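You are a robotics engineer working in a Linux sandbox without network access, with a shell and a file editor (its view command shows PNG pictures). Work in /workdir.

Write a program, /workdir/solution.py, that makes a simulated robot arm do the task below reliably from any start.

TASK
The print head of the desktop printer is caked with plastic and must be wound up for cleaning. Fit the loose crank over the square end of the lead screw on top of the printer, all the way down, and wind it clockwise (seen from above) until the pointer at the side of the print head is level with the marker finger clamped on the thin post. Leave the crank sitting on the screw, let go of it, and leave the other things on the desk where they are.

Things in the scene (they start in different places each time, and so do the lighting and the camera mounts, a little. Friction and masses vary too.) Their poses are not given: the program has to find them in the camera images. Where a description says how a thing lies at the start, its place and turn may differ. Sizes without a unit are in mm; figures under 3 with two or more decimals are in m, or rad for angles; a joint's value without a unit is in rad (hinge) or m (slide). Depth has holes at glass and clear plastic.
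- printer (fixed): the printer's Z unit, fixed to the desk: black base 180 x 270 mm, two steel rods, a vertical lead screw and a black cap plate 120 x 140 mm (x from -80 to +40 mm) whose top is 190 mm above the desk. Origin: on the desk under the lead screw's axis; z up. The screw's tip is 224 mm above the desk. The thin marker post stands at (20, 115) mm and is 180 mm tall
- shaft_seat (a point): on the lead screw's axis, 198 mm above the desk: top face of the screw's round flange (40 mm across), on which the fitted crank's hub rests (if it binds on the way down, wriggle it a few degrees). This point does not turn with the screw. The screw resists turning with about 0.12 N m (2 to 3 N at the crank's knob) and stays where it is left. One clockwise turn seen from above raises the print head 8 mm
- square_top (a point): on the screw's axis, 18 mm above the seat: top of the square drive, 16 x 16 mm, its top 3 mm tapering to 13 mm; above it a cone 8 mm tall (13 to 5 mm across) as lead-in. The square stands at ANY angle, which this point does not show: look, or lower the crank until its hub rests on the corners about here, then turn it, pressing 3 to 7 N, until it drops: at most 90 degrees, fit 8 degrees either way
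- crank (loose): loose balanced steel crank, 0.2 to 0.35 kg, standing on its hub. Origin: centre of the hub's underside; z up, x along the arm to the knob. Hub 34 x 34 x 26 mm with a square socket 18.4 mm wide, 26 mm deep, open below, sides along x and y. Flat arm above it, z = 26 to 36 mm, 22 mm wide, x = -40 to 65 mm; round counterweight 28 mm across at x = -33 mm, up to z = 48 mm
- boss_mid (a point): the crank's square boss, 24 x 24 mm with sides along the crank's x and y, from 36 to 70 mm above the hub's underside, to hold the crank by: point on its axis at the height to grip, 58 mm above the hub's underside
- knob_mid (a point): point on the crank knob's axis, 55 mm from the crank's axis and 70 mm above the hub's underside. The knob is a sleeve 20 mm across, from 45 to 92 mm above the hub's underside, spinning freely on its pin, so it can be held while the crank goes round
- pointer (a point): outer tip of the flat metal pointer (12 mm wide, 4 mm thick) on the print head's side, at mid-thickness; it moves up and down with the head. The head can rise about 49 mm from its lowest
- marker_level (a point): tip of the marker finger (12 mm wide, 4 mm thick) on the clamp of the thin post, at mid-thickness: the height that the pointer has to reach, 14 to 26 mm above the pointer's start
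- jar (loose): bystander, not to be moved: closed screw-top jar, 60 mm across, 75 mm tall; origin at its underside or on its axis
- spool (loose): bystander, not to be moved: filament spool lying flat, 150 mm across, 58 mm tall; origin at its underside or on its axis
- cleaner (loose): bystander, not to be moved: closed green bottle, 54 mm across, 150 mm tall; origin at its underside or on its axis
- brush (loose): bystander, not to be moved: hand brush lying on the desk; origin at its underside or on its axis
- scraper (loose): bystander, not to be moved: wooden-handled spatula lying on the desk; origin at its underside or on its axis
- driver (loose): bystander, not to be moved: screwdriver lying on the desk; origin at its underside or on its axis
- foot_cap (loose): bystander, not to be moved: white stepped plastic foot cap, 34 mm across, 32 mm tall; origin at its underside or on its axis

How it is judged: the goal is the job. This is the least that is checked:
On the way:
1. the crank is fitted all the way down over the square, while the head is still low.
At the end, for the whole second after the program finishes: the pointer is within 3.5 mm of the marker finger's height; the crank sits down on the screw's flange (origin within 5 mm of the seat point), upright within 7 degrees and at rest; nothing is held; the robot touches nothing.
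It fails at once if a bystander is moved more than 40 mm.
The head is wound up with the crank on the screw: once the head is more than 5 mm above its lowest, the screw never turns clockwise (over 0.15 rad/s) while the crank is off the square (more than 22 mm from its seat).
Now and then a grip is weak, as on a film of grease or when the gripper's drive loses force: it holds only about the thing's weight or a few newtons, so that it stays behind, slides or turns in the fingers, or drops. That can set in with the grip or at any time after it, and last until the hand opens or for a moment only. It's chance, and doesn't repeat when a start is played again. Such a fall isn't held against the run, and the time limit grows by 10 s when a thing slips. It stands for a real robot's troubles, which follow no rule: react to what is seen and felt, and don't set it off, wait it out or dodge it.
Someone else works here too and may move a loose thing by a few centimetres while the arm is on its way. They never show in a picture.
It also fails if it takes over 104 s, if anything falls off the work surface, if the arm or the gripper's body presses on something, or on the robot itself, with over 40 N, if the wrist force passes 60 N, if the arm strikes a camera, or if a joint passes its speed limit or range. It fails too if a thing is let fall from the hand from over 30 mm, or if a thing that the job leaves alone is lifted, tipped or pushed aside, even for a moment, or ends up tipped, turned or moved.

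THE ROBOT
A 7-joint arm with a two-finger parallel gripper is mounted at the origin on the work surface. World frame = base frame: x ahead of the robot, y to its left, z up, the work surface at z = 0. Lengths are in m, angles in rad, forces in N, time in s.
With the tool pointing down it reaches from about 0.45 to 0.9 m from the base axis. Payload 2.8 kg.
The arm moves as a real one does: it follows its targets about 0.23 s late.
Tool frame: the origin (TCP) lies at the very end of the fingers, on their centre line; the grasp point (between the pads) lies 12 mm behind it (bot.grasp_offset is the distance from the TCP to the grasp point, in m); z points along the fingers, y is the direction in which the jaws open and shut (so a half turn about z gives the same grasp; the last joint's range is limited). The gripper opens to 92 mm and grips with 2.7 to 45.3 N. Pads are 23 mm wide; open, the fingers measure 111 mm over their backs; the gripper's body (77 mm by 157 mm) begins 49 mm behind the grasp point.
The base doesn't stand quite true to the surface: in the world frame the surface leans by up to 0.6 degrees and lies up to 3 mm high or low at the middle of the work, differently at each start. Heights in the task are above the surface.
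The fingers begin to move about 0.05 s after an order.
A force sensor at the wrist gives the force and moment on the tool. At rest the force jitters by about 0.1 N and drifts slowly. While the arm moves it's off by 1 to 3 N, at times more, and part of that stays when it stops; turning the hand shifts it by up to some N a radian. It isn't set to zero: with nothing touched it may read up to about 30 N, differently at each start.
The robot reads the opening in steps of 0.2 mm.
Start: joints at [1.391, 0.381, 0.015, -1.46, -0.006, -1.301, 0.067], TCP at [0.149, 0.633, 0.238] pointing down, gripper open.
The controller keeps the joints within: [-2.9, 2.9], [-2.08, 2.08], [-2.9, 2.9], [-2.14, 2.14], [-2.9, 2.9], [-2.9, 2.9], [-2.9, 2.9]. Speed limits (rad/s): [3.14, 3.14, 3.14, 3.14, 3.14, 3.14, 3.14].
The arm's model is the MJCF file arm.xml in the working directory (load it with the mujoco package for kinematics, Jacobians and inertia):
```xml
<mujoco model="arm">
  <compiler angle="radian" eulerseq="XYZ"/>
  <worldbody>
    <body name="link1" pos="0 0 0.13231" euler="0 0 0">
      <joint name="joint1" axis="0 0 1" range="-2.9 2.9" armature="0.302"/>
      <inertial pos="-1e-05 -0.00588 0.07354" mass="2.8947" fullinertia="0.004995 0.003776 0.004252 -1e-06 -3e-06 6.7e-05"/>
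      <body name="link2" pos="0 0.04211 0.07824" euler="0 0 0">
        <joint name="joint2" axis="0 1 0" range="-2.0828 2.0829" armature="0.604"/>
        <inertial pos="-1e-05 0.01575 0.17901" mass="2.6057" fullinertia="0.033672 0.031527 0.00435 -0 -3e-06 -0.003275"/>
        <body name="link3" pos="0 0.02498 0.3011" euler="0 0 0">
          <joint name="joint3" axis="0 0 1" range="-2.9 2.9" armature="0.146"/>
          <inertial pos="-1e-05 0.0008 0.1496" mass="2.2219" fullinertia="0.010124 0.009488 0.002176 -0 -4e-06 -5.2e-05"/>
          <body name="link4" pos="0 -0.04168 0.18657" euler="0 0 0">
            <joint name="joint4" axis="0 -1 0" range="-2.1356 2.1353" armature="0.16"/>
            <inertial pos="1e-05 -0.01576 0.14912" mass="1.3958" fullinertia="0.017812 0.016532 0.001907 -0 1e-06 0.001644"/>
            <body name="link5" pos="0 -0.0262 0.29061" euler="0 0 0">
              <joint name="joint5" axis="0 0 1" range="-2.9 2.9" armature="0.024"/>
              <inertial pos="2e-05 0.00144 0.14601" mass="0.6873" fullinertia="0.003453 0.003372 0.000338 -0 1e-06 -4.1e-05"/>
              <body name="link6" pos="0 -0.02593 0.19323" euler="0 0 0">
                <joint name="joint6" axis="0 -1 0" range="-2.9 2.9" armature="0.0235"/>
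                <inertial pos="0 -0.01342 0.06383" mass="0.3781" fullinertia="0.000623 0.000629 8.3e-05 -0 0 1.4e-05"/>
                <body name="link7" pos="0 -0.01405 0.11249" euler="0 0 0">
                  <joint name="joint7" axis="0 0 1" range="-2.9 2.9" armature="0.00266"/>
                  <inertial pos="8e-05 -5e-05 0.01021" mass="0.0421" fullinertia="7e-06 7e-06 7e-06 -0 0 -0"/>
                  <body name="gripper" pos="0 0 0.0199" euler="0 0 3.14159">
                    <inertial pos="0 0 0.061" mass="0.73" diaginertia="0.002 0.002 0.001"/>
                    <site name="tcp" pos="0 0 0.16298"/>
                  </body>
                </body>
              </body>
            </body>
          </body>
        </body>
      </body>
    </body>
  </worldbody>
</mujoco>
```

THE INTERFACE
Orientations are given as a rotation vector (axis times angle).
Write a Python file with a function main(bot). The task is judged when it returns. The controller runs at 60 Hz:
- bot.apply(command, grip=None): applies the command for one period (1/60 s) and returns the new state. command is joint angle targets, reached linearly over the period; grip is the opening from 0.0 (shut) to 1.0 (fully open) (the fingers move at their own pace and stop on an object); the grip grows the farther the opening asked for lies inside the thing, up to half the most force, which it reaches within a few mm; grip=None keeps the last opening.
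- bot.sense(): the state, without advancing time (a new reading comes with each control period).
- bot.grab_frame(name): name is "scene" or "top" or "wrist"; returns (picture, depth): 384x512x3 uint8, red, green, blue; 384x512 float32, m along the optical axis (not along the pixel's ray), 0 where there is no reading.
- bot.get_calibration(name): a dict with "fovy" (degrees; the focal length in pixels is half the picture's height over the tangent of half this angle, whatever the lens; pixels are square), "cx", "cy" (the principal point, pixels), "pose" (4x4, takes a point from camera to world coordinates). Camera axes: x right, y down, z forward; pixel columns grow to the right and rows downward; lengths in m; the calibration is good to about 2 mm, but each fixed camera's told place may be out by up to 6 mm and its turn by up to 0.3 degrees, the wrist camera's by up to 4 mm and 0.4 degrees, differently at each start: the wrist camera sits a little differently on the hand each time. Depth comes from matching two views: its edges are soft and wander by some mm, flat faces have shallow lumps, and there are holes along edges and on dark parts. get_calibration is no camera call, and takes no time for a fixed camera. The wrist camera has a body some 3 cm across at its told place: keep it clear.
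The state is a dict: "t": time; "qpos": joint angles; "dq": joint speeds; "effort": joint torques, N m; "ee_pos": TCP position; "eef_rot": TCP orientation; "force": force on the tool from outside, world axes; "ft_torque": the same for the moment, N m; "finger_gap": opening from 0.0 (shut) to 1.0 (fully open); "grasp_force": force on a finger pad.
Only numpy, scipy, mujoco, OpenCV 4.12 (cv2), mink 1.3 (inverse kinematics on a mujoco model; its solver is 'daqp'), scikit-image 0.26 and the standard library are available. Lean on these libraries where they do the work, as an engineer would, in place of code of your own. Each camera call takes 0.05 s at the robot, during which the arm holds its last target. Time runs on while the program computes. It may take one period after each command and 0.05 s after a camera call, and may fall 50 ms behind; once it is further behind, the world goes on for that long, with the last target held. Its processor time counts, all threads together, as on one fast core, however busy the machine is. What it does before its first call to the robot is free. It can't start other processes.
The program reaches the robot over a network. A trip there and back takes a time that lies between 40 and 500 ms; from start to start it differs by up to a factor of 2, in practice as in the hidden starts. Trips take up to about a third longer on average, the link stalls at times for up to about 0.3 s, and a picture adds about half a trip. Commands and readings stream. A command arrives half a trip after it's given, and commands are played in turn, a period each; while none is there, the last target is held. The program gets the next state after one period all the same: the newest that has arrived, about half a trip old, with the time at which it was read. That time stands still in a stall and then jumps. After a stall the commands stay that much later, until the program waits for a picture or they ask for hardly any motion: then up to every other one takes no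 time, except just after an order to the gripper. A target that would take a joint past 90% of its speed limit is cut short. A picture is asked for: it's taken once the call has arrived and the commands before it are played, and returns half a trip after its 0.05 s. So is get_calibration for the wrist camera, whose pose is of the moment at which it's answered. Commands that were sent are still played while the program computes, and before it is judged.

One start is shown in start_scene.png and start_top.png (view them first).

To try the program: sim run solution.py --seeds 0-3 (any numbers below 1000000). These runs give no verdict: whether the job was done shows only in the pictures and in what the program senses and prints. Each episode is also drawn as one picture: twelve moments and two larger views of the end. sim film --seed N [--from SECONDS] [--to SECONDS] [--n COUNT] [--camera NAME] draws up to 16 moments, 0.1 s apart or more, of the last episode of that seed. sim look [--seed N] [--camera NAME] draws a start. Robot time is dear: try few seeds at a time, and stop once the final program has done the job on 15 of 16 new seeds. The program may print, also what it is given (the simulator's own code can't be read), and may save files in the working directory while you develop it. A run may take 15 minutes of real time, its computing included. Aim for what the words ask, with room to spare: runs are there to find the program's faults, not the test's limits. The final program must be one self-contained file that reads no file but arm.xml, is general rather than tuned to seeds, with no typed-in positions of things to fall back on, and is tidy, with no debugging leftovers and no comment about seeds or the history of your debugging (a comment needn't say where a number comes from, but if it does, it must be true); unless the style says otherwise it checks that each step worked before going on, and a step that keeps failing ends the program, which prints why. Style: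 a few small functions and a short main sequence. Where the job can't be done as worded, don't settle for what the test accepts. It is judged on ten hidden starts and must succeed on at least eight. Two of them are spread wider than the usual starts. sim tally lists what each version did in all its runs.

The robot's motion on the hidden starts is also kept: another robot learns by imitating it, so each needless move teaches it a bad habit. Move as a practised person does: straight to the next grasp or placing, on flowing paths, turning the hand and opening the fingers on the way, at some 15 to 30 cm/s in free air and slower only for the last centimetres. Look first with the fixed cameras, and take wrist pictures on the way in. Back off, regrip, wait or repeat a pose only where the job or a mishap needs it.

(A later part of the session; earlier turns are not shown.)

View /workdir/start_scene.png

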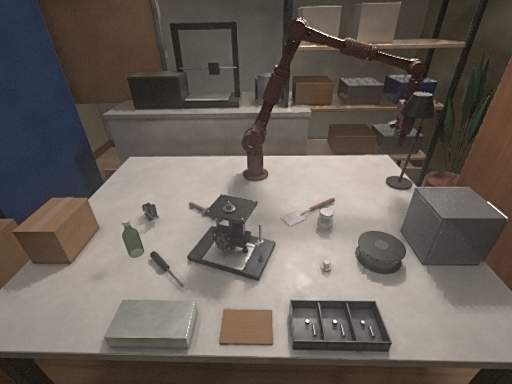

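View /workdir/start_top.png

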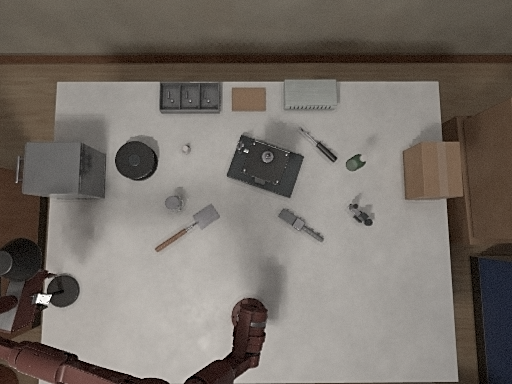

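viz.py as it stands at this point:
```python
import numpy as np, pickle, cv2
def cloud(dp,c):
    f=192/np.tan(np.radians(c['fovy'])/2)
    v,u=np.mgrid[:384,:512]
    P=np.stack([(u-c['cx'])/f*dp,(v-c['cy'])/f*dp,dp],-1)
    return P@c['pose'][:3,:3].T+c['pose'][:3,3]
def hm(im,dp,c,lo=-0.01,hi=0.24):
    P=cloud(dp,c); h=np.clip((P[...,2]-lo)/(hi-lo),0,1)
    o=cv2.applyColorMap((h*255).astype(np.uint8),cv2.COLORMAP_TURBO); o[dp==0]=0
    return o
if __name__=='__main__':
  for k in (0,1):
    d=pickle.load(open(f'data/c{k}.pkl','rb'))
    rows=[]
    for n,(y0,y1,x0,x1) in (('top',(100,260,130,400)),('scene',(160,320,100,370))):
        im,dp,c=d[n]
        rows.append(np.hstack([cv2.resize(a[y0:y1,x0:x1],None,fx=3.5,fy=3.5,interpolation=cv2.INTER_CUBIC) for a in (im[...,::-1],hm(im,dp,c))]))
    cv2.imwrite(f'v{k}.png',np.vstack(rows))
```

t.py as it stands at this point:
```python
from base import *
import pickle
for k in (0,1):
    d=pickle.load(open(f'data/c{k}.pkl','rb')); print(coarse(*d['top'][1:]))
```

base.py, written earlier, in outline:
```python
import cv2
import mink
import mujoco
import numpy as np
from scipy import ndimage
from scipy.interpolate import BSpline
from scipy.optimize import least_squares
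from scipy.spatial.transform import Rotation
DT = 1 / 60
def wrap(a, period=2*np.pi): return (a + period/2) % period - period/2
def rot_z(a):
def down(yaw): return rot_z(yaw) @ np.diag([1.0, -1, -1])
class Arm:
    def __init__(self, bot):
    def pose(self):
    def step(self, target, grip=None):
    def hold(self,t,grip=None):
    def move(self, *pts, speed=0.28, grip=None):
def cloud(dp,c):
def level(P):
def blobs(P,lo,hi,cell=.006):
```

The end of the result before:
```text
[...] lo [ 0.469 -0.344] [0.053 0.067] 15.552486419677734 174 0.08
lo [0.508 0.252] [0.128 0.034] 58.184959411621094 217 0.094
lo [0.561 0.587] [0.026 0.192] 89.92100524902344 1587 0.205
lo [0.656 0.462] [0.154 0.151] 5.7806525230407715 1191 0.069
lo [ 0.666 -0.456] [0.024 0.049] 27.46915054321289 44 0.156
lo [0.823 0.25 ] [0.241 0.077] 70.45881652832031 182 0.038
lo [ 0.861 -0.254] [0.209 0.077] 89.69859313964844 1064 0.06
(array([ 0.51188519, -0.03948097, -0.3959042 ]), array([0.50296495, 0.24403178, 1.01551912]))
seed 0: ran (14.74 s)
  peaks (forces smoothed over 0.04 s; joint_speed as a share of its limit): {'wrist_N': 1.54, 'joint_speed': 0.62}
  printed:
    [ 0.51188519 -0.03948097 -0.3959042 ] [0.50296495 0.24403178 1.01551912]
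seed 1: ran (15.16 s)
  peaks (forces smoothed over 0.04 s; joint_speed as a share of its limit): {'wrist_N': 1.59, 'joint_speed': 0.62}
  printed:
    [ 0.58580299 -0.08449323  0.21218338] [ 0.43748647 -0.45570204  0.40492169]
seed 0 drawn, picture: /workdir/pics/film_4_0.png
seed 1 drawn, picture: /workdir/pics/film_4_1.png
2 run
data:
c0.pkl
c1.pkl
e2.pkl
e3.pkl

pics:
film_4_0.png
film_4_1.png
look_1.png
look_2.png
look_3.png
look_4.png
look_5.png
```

```bash
cd /workdir; cat > t.py <<'E'
from viz import *
for k in (2,3):
    d=pickle.load(open(f'data/e{k}.pkl','rb'))
    cols=[np.vstack([w[1][...,::-1],hm(w[1],w[2],w[3])]) for w in d['w']]
    cv2.imwrite(f'v{k}.png',np.vstack([np.hstack(cols[:3]),np.hstack(cols[3:]+[cols[0]*0])]))
    print(d['pr'])
    for w in d['w']: print(w[0],np.round((w[4]['ee_pos']-w[5][:3])*1000,2), np.round(w[4]['dq'],3),w[4]['force'].round(1))
E
python t.py
```

View /workdir/v2.png

View /workdir/v3.png

```text
[ 0.51188519 -0.03948097 -0.3959042 ]
a [-0.16  2.72  0.12] [-0.014  0.006 -0.     0.003  0.001  0.004  0.001] [  9.   17.4 -28.9]
b [-0.    0.02 -0.01] [-0.     0.001 -0.001  0.001 -0.002 -0.001 -0.01 ] [  8.3  17.4 -29.3]
c [ 0.67 -0.24 -0.  ] [ 0.005 -0.     0.    -0.001  0.     0.001  0.009] [  9.7  16.  -29.2]
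d [ 0.61  2.53 -0.07] [ 0.041 -0.002 -0.    -0.002  0.003  0.023 -0.004] [  9.4  16.1 -29.2]
crank [ 0.2  -0.3   0.52] [ 0.001  0.003  0.    -0.002  0.002  0.004 -0.001] [  9.2  17.3 -28.7]
[ 0.58580299 -0.08449323  0.21218338]
a [-0.31  0.84  0.17] [-0.006  0.006  0.001  0.005 -0.    -0.009 -0.005] [  3.  -16.2  -7.6]
b [0.02 0.04 0.06] [ 0.    -0.    -0.001  0.    -0.001 -0.    -0.012] [  2.6 -15.4  -7.4]
c [0.44 0.   0.  ] [ 0.002 -0.005 -0.001 -0.004  0.     0.     0.006] [  2.2 -16.3  -7.6]
d [ 0.36  1.71 -0.03] [-0.007  0.003  0.001  0.002 -0.    -0.002 -0.002] [  2.3 -16.   -7.5]
crank [-0.33 -0.45  0.55] [ 0.001  0.004 -0.001 -0.004  0.     0.004  0.001] [  2.4 -16.3  -7.2]
```

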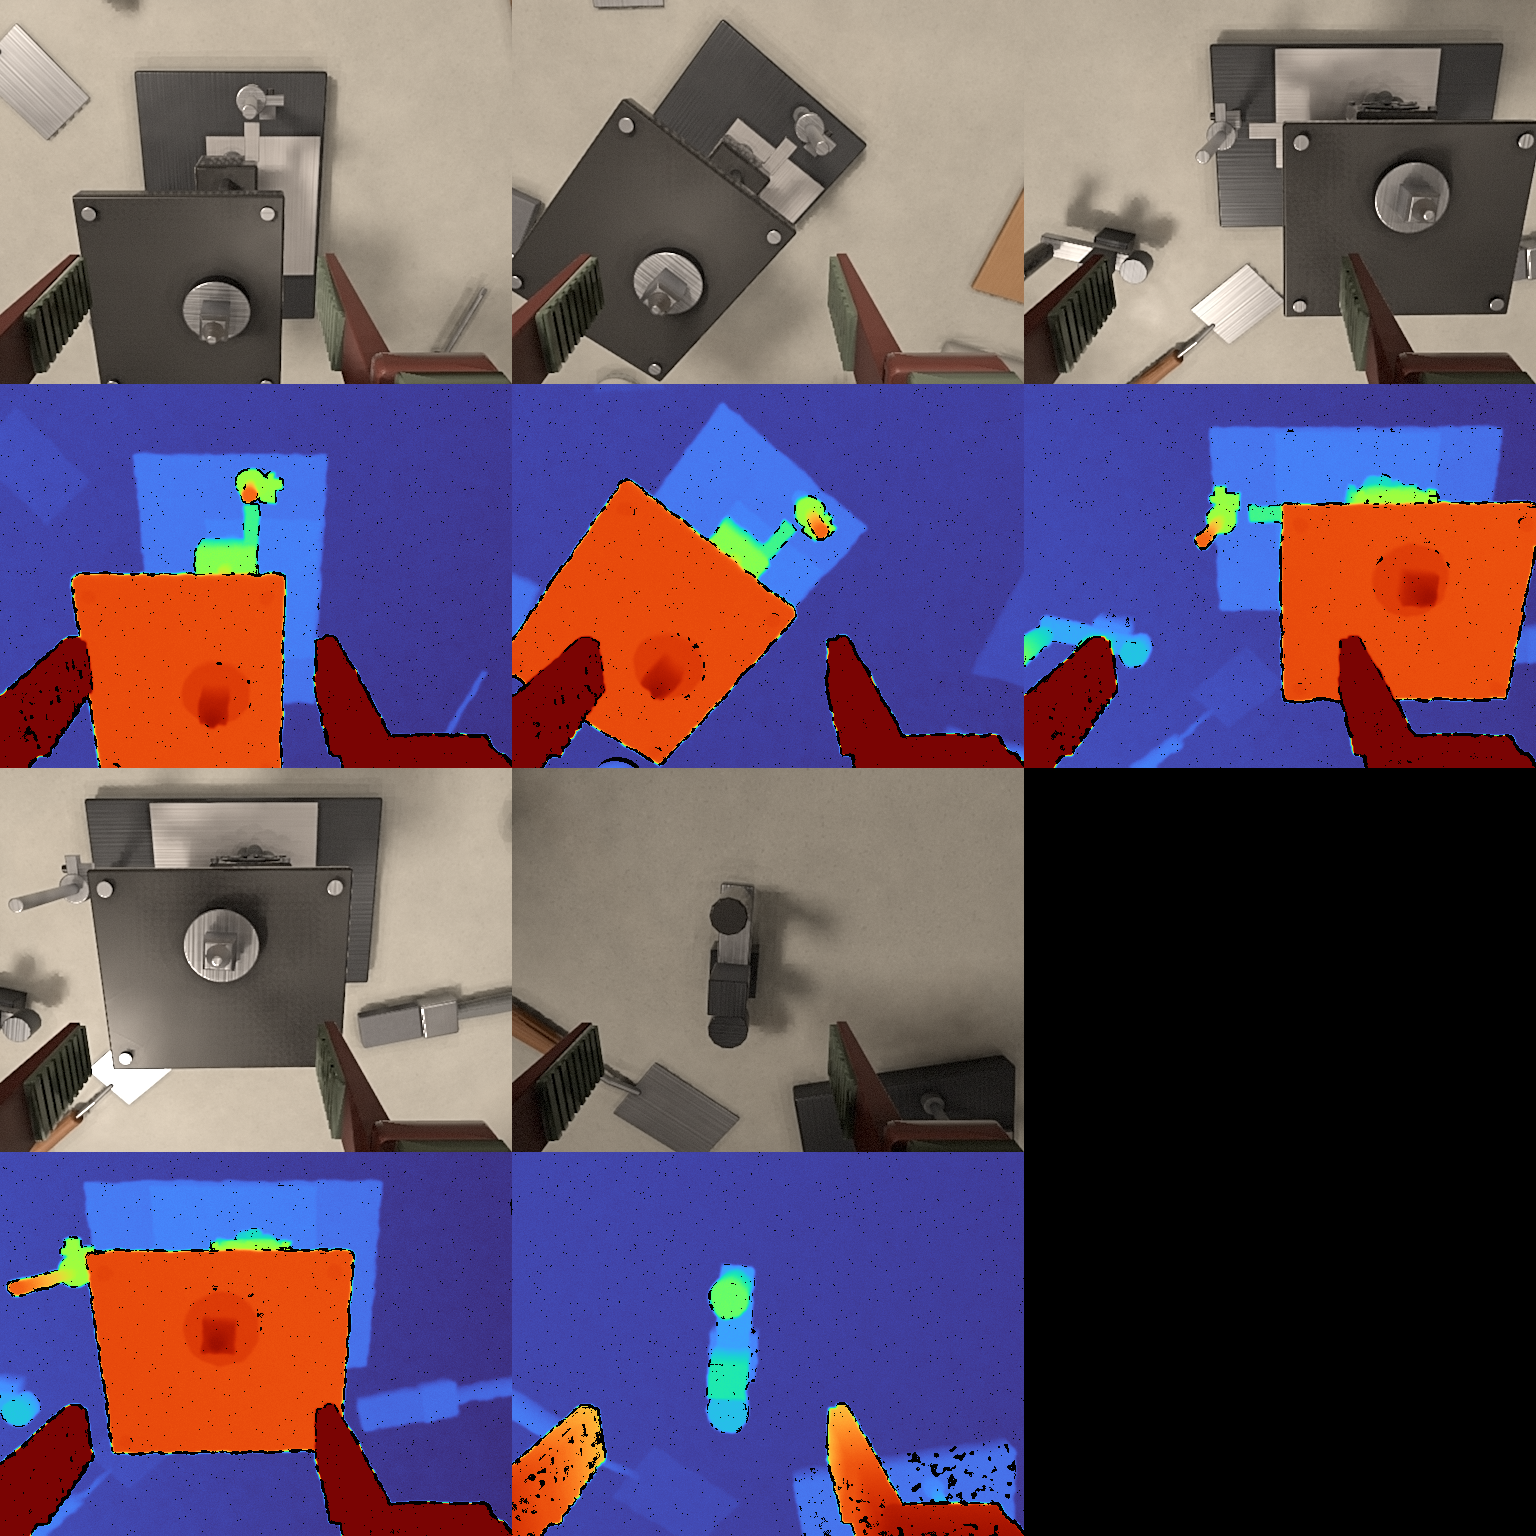

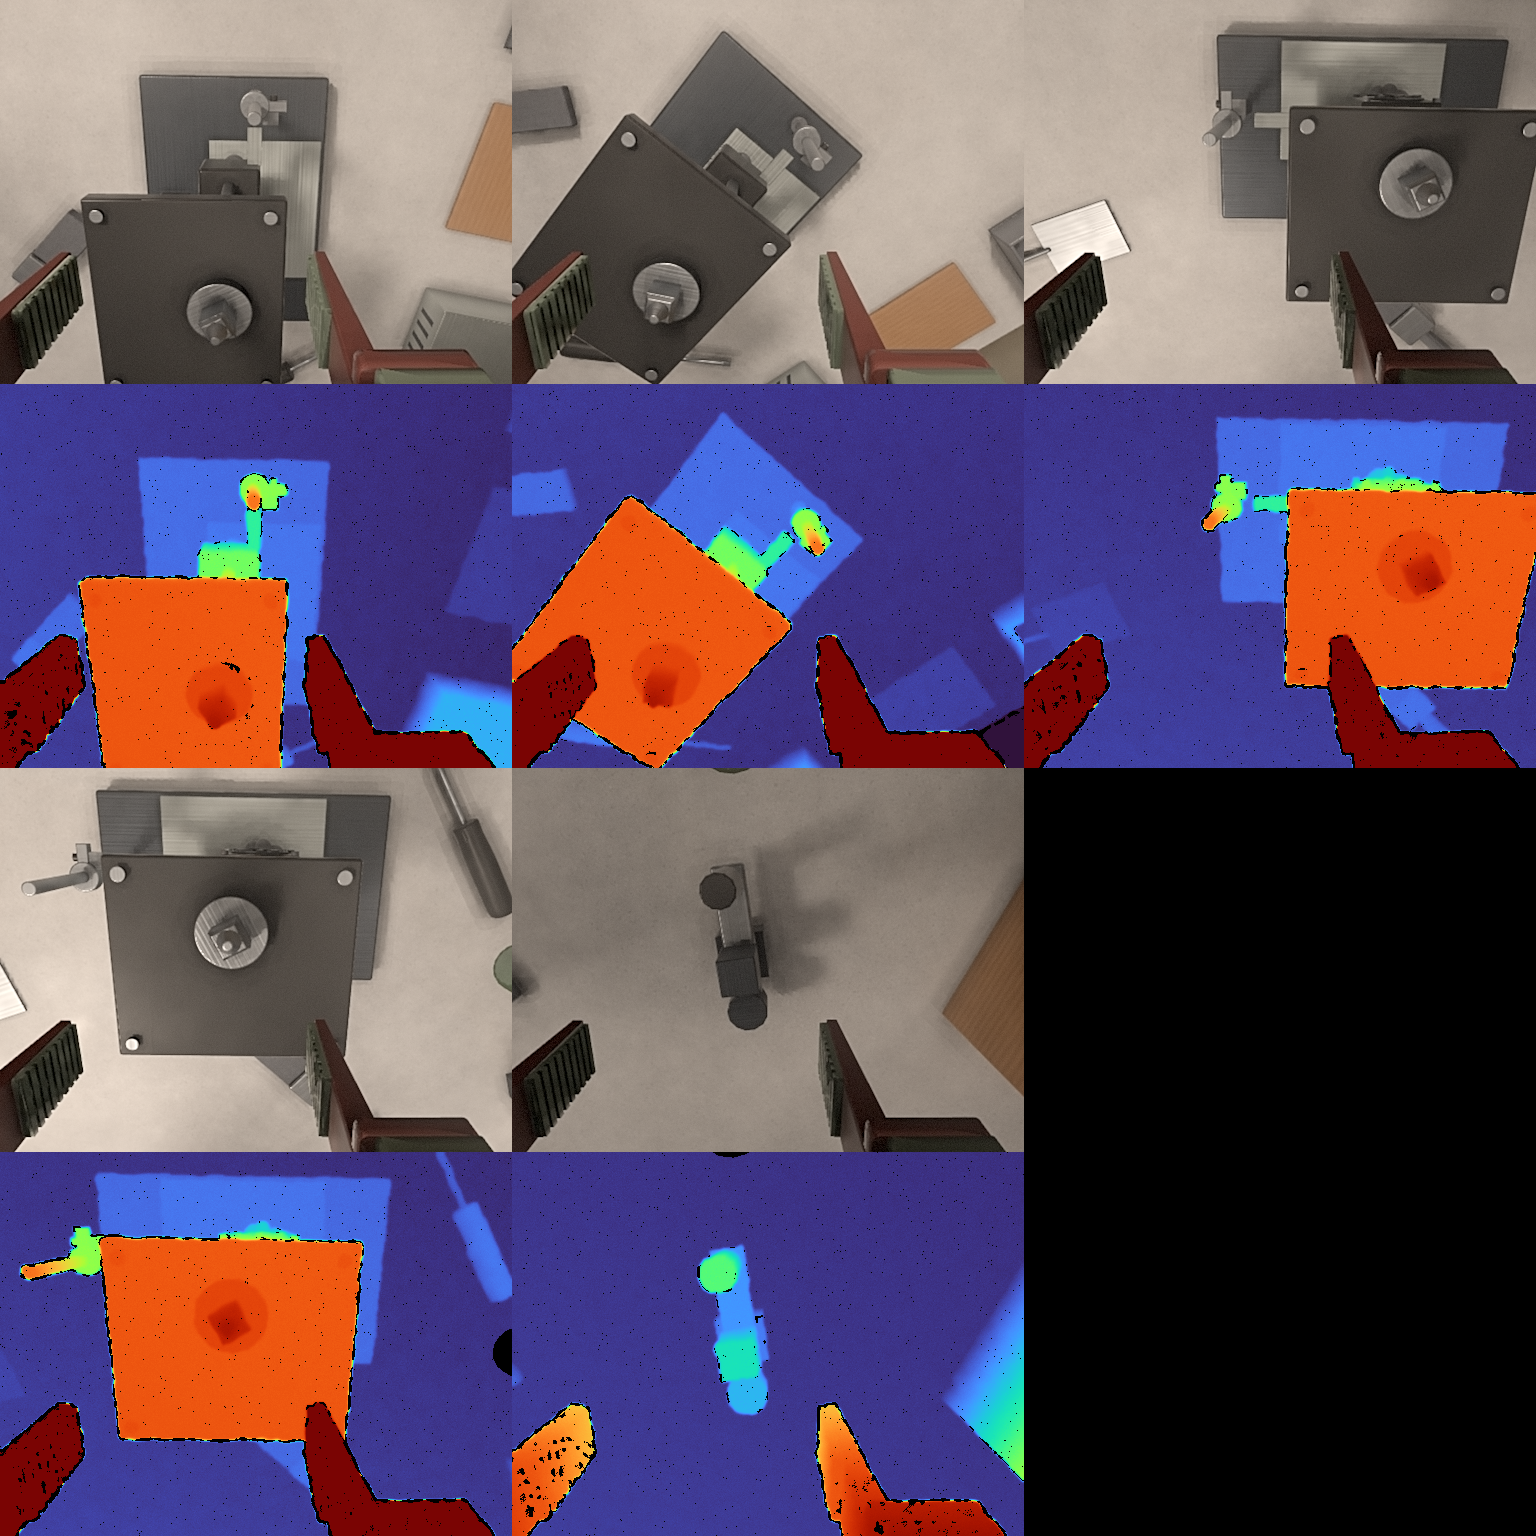

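```bash
cd /workdir; cat > t.py <<'E'
from viz import *
from base import rot_z
rows=[]
for k in (2,3):
    d=pickle.load(open(f'data/e{k}.pkl','rb'))
    cols=[]
    for w in d['w'][:3]:
        im,dp,c=w[1:4];P=cloud(dp,c)[dp>0]
        b=P[(abs(P[:,2]-.19)<.006)&(np.linalg.norm(P[:,:2]-d['pr'][:2],axis=1)<.11)]
        ctr=P[(P[:,2]>.21)&(P[:,2]<.23)&(np.linalg.norm(P[:,:2]-d['pr'][:2],axis=1)<.025)].mean(0);ctr[2]=np.median(b[:,2])-.19
        print(w[0],ctr)
        Q=(P-ctr)@rot_z(d['pr'][2]); Q=Q[(Q[:,1]>.05)&(Q[:,1]<.14)&(Q[:,0]>-.01)&(Q[:,0]<.06)&(Q[:,2]>.07)&(Q[:,2]<.15)]
        o=np.zeros((450,630,3),np.uint8)
        for p in Q[np.argsort(Q[:,2])]:
            col=cv2.applyColorMap(np.uint8([[(p[2]-.07)/.08*255]]),cv2.COLORMAP_TURBO)[0,0].tolist()
            cv2.circle(o,(int((p[1]-.05)*3500),int((.06-p[0])*3500)),1,col,-1)
            cv2.circle(o,(315+int((p[1]-.05)*3500),int((.15-p[2])*3500)),0,col,-1)
        o[:280:35]+=50;o[:280,::35]+=50
        pc=np.linalg.inv(c['pose'])@np.r_[ctr+rot_z(d['pr'][2])@[.02,.1,.11],1];f=192/np.tan(np.radians(c['fovy'])/2)
        u,v=int(pc[0]/pc[2]*f+c['cx']),int(pc[1]/pc[2]*f+c['cy'])
        o=np.vstack([o[:290],cv2.resize(im[v-40:v+40,u-63:u+63,::-1],None,fx=5,fy=5,interpolation=cv2.INTER_CUBIC)])
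        cols.append(o)
    rows.append(np.hstack(cols))
cv2.imwrite('v.png',np.vstack(rows))
E
python t.py
```

View /workdir/v.png

```text
a [ 0.50841275 -0.04197322  0.00555593]
b [ 0.50866293 -0.03947717  0.00561937]
c [ 0.50644404 -0.03790182  0.00512301]
a [ 0.58650079 -0.09358016  0.0019611 ]
b [ 0.58837838 -0.09391147  0.00217307]
c [ 0.58709181 -0.08756818  0.00179059]
```

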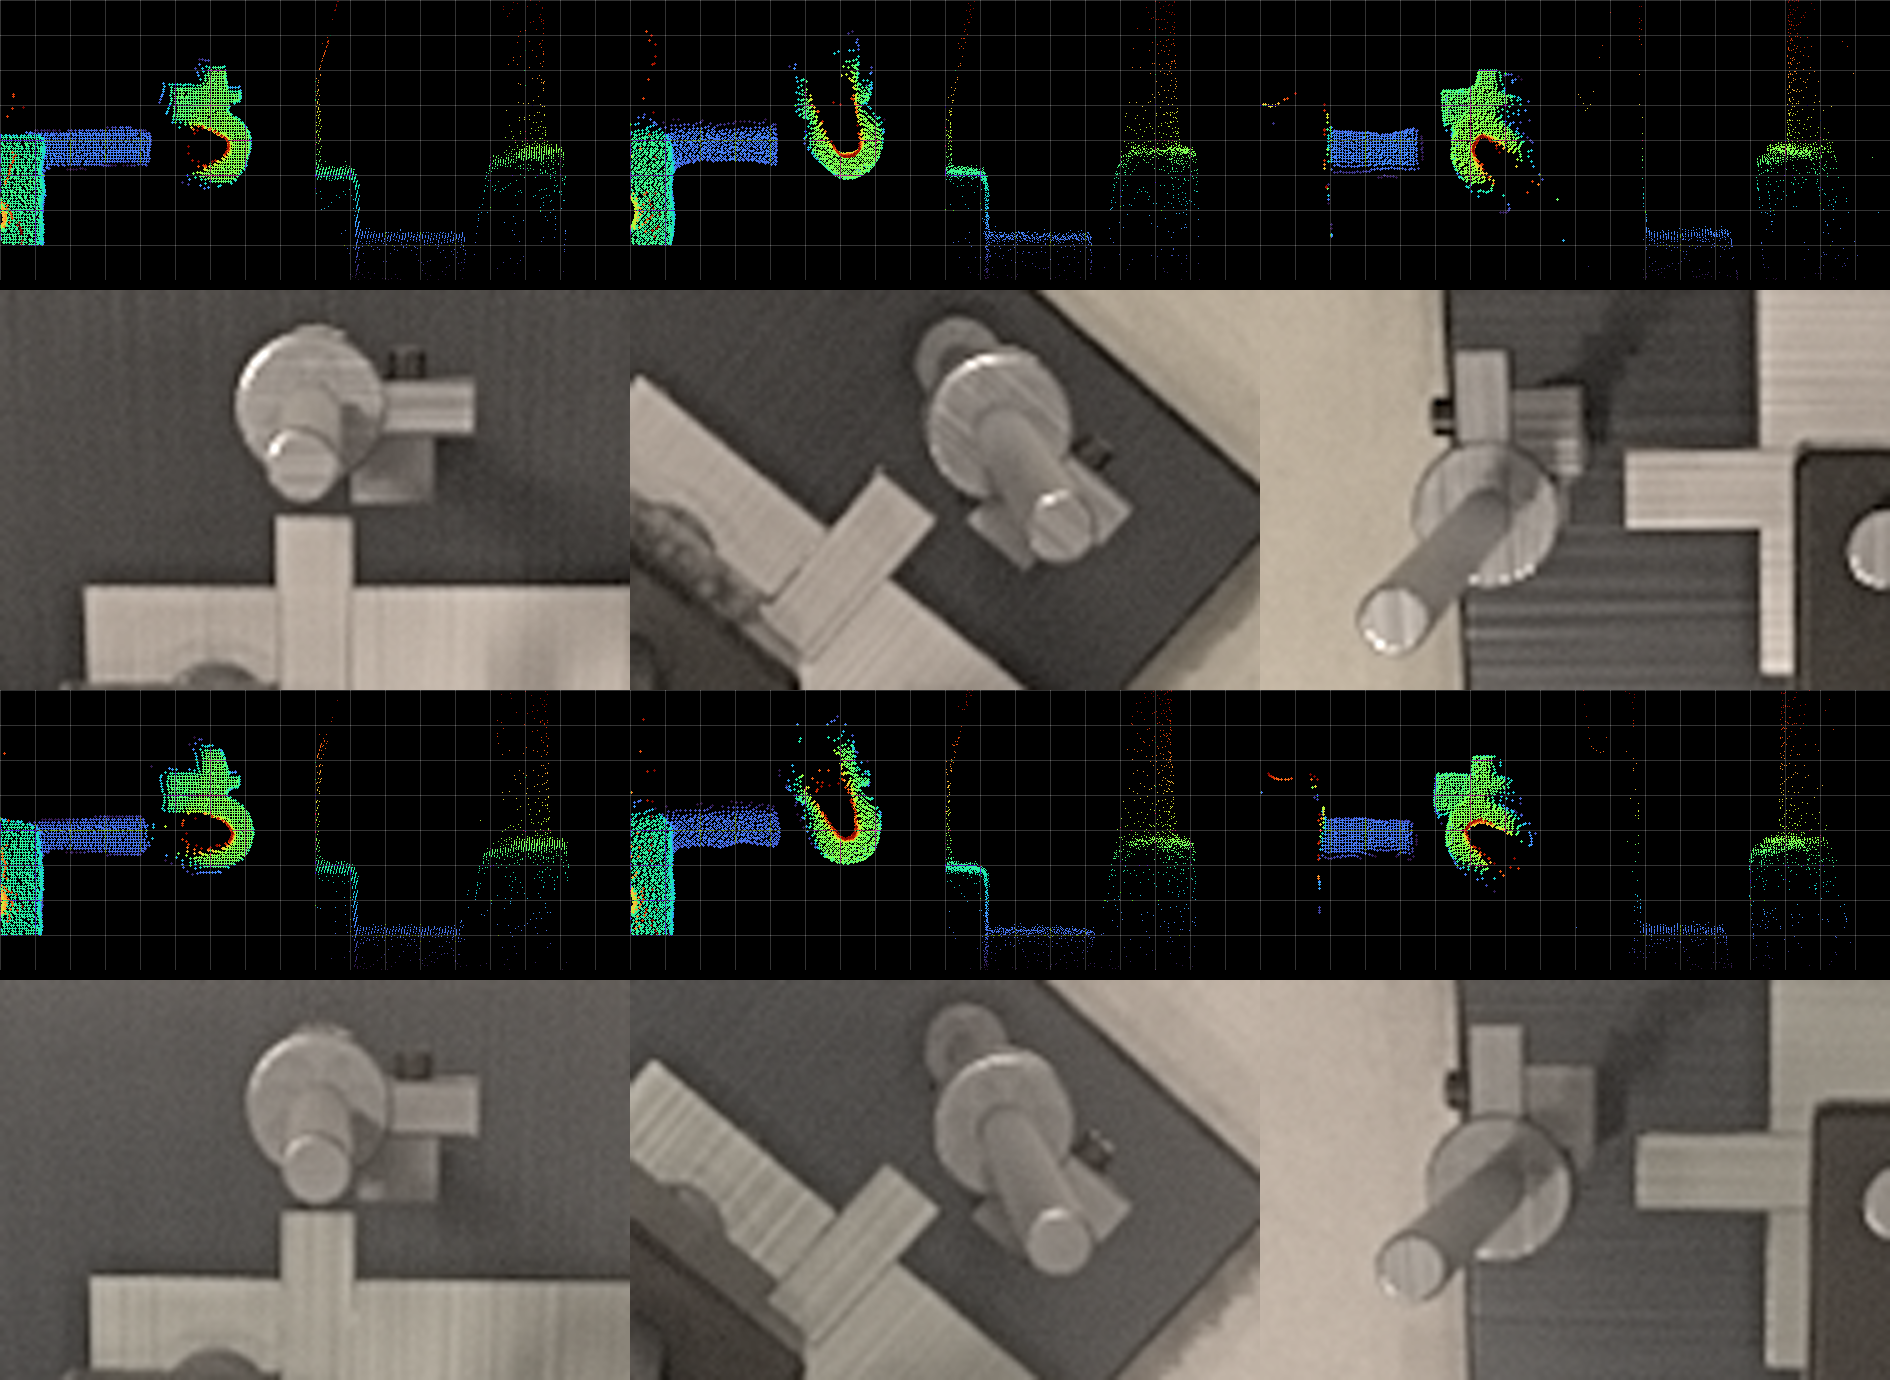

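```bash
cd /workdir; python -c "import matplotlib; print(matplotlib.__version__)"; cat > t.py <<'E'
from viz import *
from base import *
np.set_printoptions(precision=1,suppress=True,linewidth=150)
d=pickle.load(open('data/e2.pkl','rb'))
L=d['log']
for i in list(range(0,330,6)):
    tg,q,s=L[i]; print(i,round(s['t'],3),tg[:3]*1000,(s['ee_pos']-tg[:3])*1000,s['force']-L[0][2]['force'], np.degrees(q).round(0))
rows=[]
for k in (2,3):
    d=pickle.load(open(f'data/e{k}.pkl','rb'))
    o=np.zeros((480,1920,3),np.uint8)
    for w in d['w'][4:]:
        im,dp,c,s=w[1:5];P=cloud(dp,c)[dp>0]
        Q=(P-s['ee_pos'])@Rotation.from_rotvec(s['eef_rot']).as_matrix()*1000
        Q=Q[(Q[:,2]<10)&(Q[:,2]>-50)&(abs(Q[:,0])<30)]
        for p in Q:
            col=cv2.applyColorMap(np.uint8([[(p[2]+50)/60*255]]),cv2.COLORMAP_TURBO)[0,0].tolist()
            cv2.circle(o,(int(480+p[1]*6),int(240-p[0]*6)),0,col,-1)
            cv2.circle(o,(int(1200+p[1]*3),int(360+p[2]*6)),0,col,-1)
            cv2.circle(o,(int(1680+p[0]*6),int(360+p[2]*6)),0,(0,255,0) if p[1]>0 else (255,0,255),-1)
    o[::60]=np.maximum(o[::60],60);o[:,::60]=np.maximum(o[:,::60],60)
    rows.append(o)
cv2.imwrite('v.png',np.vstack(rows))
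E
python t.py
```

View /workdir/v.png

```text
0 0.533 [148.1 633.8 238.3] [0. 0. 0.] [0. 0. 0.] [ 80.  22.   0. -83.  -0. -75.   4.]
6 0.65 [148.  633.1 238.3] [0.2 0.7 0. ] [ 0.  -0.1  0. ] [ 80.  22.  -0. -83.   0. -75.   4.]
12 0.717 [146.6 627.1 238.3] [1.6 6.8 0. ] [ 0.  -0.1  0. ] [ 80.  21.  -0. -84.   0. -74.   4.]
18 0.817 [143.1 610.6 238.4] [ 5.5 23.3  0.7] [-0.4  0.1  0.3] [ 81.  19.  -0. -87.   0. -74.   4.]
24 0.95 [138.7 585.6 238.7] [ 9.9 48.   1.2] [ 0.  -0.3 -0.1] [ 81.  17.  -0. -91.   0. -73.   4.]
30 1.033 [135.1 557.9 239.3] [13.2 75.1  0.5] [0.4 1.1 0.4] [ 80.  13.  -0. -95.   0. -72.   4.]
36 1.125 [133.1 530.  240.3] [14.  96.9 -1.4] [ 0.2  1.3 -0.2] [ 80.  10.  -0. -98.   0. -71.   3.]
42 1.225 [133.1 502.  241.7] [ 11.1 111.1  -3. ] [ 0.3  0.8 -0.3] [  80.    7.   -0. -102.    0.  -71.    3.]
48 1.342 [135.3 474.1 243.5] [  4.6 115.   -3.8] [-0.6  0.9 -1.4] [  79.    4.   -0. -105.    0.  -71.    2.]
54 1.425 [140.4 446.6 245.9] [ -3.6 122.2  -5.3] [ 0.2  0.  -1.5] [  78.    1.   -0. -108.    0.  -71.    1.]
60 1.55 [148.6 420.  249. ] [-16.4 116.2  -6.6] [-0.2  1.2  0. ] [  76.   -2.   -0. -110.   -0.  -71.   -1.]
66 1.658 [160.3 394.9 252.7] [-28.1 111.8  -8.5] [0.1 0.4 0.4] [  73.   -4.   -0. -112.   -0.  -72.   -3.]
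72 1.725 [175.6 371.9 257.1] [-42.  116.4 -11.6] [ 0.3  1.1 -0.6] [  70.   -6.   -0. -113.   -0.  -73.   -6.]
78 1.85 [194.3 351.6 262.1] [-54.4 103.  -13.5] [ 0.5 -0.1 -0.7] [  67.   -8.   -0. -114.   -0.  -74.  -10.]
84 1.95 [215.8 334.4 267.4] [-67.6  93.7 -15.9] [ 1.1  0.3 -0.9] [  63.   -8.   -0. -114.   -0.  -74.  -14.]
90 2.025 [238.7 319.3 272.7] [-82.3  89.3 -18.6] [ 0.7  0.5 -0.9] [  59.   -8.   -0. -113.   -0.  -75.  -18.]
96 2.125 [261.2 303.  276.7] [-90.7  81.7 -18.6] [-1.2  0.5 -0.1] [  55.   -8.   -0. -113.   -0.  -76.  -21.]
102 2.242 [282.9 285.5 279.5] [-91.1  74.5 -16.2] [ 0.  -0.5  0.1] [  51.   -8.   -0. -112.   -0.  -76.  -25.]
108 2.342 [304.  267.2 281.3] [-91.3  74.4 -13.2] [0.4 1.  0. ] [  47.   -8.   -0. -112.   -0.  -76.  -29.]
114 2.408 [324.5 248.2 282.3] [-98.   82.2 -12.1] [ 0.5  0.2 -0.2] [  43.   -7.   -0. -111.   -0.  -76.  -32.]
120 2.525 [344.5 228.6 282.6] [-93.1  82.5  -8.7] [-1.4 -0.  -0. ] [  39.   -7.   -0. -111.   -0.  -76.  -36.]
126 2.625 [364.1 208.5 282.3] [-91.2  85.3  -5. ] [ 0.  -0.2 -0.4] [  35.   -6.   -0. -110.   -0.  -76.  -39.]
132 2.742 [383.2 188.1 281.4] [-85.7  84.7  -0.9] [ 0.3  1.7 -1.5] [  32.   -5.   -0. -109.   -0.  -76.  -42.]
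138 2.825 [401.9 167.3 280.1] [-87.2  90.    1.6] [-0.4  0.9  0.2] [  28.   -4.   -0. -109.   -0.  -75.  -45.]
144 2.95 [420.2 146.3 278.4] [-80.4  86.9   4.2] [0.5 0.4 0.6] [  24.   -3.   -0. -108.   -0.  -75.  -48.]
150 3.033 [438.2 125.  276.3] [-82.3  91.6   6.3] [ 0.6 -0.4  1.6] [  21.   -2.   -0. -107.    0.  -75.  -51.]
156 3.15 [455.9 103.5 273.9] [-77.6  89.6   8. ] [ 0.3  0.6 -0.5] [  18.   -0.   -0. -106.    0.  -75.  -53.]
162 3.258 [473.4  81.8 271.2] [-74.7  89.    9.5] [0.7 0.5 0.1] [  15.    2.    0. -104.    0.  -74.  -55.]
168 3.342 [490.6  60.  268.2] [-76.5  93.5  11.2] [ 0.1 -0.8 -0.7] [  12.    3.    0. -103.   -0.  -74.  -58.]
174 3.442 [507.3  38.3 265. ] [-75.1  94.2  12.5] [-0.3  0.2  1. ] [   9.    5.    0. -101.   -0.  -74.  -60.]
180 3.517 [521.2  20.  262.2] [-75.6  96.5  13.8] [ 0.6  0.8 -1. ] [   7.    7.   -0. -100.    0.  -73.  -61.]
186 3.65 [528.9   9.7 260.5] [-60.   78.6  12.1] [-0.8  0.2 -0.8] [  5.   8.  -0. -99.   0. -73. -62.]
192 3.742 [531.1   6.8 260. ] [-46.3  62.9  10. ] [-0.4 -0.4 -0.3] [  5.   8.  -0. -99.   0. -73. -62.]
198 3.85 [531.2   6.7 260. ] [-29.   40.8   6.8] [ 1.2 -0.1  0.3] [  5.   8.  -0. -99.  -0. -73. -62.]
204 3.942 [531.2   6.7 260. ] [-17.5  22.1   4.4] [-0.   0.4 -1.4] [  5.   8.  -0. -99.  -0. -73. -62.]
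210 4.05 [531.2   6.7 260. ] [-8.6  9.2  2.4] [ 0.5 -0.  -0.1] [  5.   8.  -0. -99.  -0. -73. -62.]
216 4.125 [531.2   6.7 260. ] [-5.1  4.3  1.5] [ 0.4 -1.1 -0.4] [  5.   8.  -0. -99.  -0. -73. -62.]
222 4.7 [531.2   6.7 260. ] [0.  1.8 0. ] [-0.2  0.2  0. ] [  5.   8.  -0. -99.  -0. -73. -62.]
228 4.8 [531.2   6.7 260. ] [ 0.   1.2 -0. ] [-0.2  0.1 -0.4] [  5.   8.   0. -99.  -0. -73. -62.]
234 4.883 [531.2   6.7 260. ] [ 0.   0.7 -0. ] [ 0.   0.1 -0.1] [  5.   8.   0. -99.  -0. -73. -65.]
240 4.983 [531.2   6.7 260. ] [ 0.   0.3 -0. ] [ 0.   0.2 -0.3] [  5.   8.   0. -99.  -0. -73. -71.]
246 5.092 [531.2   6.7 260. ] [ 0.   0.1 -0. ] [-0.1  0.2 -0.4] [  5.   8.   0. -99.  -0. -73. -81.]
252 5.2 [531.2   6.7 260. ] [ 0.  0. -0.] [-0.1 -0.3 -0.4] [  5.   8.   0. -99.  -0. -73. -92.]
258 5.3 [531.2   6.7 260. ] [-0.  0. -0.] [ 0.7  0.1 -0.6] [  5.   8.   0. -99.  -0. -73. -99.]
264 5.4 [531.2   6.7 260. ] [ 0.  0. -0.] [-0.7  0.7 -1.2] [   5.    8.    0.  -99.   -0.  -73. -102.]
270 5.5 [531.2   6.7 260. ] [-0.  0. -0.] [-0.9 -0.2 -0. ] [   5.    8.    0.  -99.   -0.  -73. -102.]
276 5.6 [531.2   6.7 260. ] [ 0.  0. -0.] [-0.5  0.7  0.4] [   5.    8.    0.  -99.   -0.  -73. -102.]
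282 5.692 [531.2   6.7 260. ] [-0.  0. -0.] [-0.3  0.2  0.5] [   5.    8.    0.  -99.   -0.  -73. -102.]
288 5.8 [531.2   6.7 260. ] [-0.  0. -0.] [-0.4  0.3 -0.1] [   5.    8.    0.  -99.   -0.  -73. -102.]
294 5.892 [531.2   6.7 260. ] [-0.  0. -0.] [-0.3 -0.2  0.1] [   5.    8.    0.  -99.   -0.  -73. -102.]
300 6.442 [531.2   6.7 260. ] [-0.  -0.1 -0. ] [-0.5  0.4 -0.4] [   5.    8.   -0.  -99.    0.  -73. -102.]
306 6.517 [531.1   7.  260. ] [ 0.  -0.5 -0. ] [-0.5  0.4 -0.3] [   5.    8.   -0.  -99.    0.  -73. -101.]
312 6.633 [531.    8.5 260. ] [ 0.1 -2.  -0. ] [-0.5  0.5 -0.2] [  5.   8.  -0. -99.   0. -73. -97.]
318 6.733 [530.9  11.3 260. ] [ 0.3 -4.8 -0. ] [-0.5  0.3 -0.2] [  6.   8.  -0. -99.   0. -73. -88.]
324 6.833 [530.6  14.9 260. ] [ 0.5 -8.4 -0. ] [-0.4  0.1 -0.2] [  6.   8.  -0. -99.   0. -73. -77.]
Traceback (most recent call last):
  File "<string>", line 1, in <module>
    import matplotlib; print(matplotlib.__version__)
    ^^^^^^^^^^^^^^^^^
ModuleNotFoundError: No module named 'matplotlib'
```

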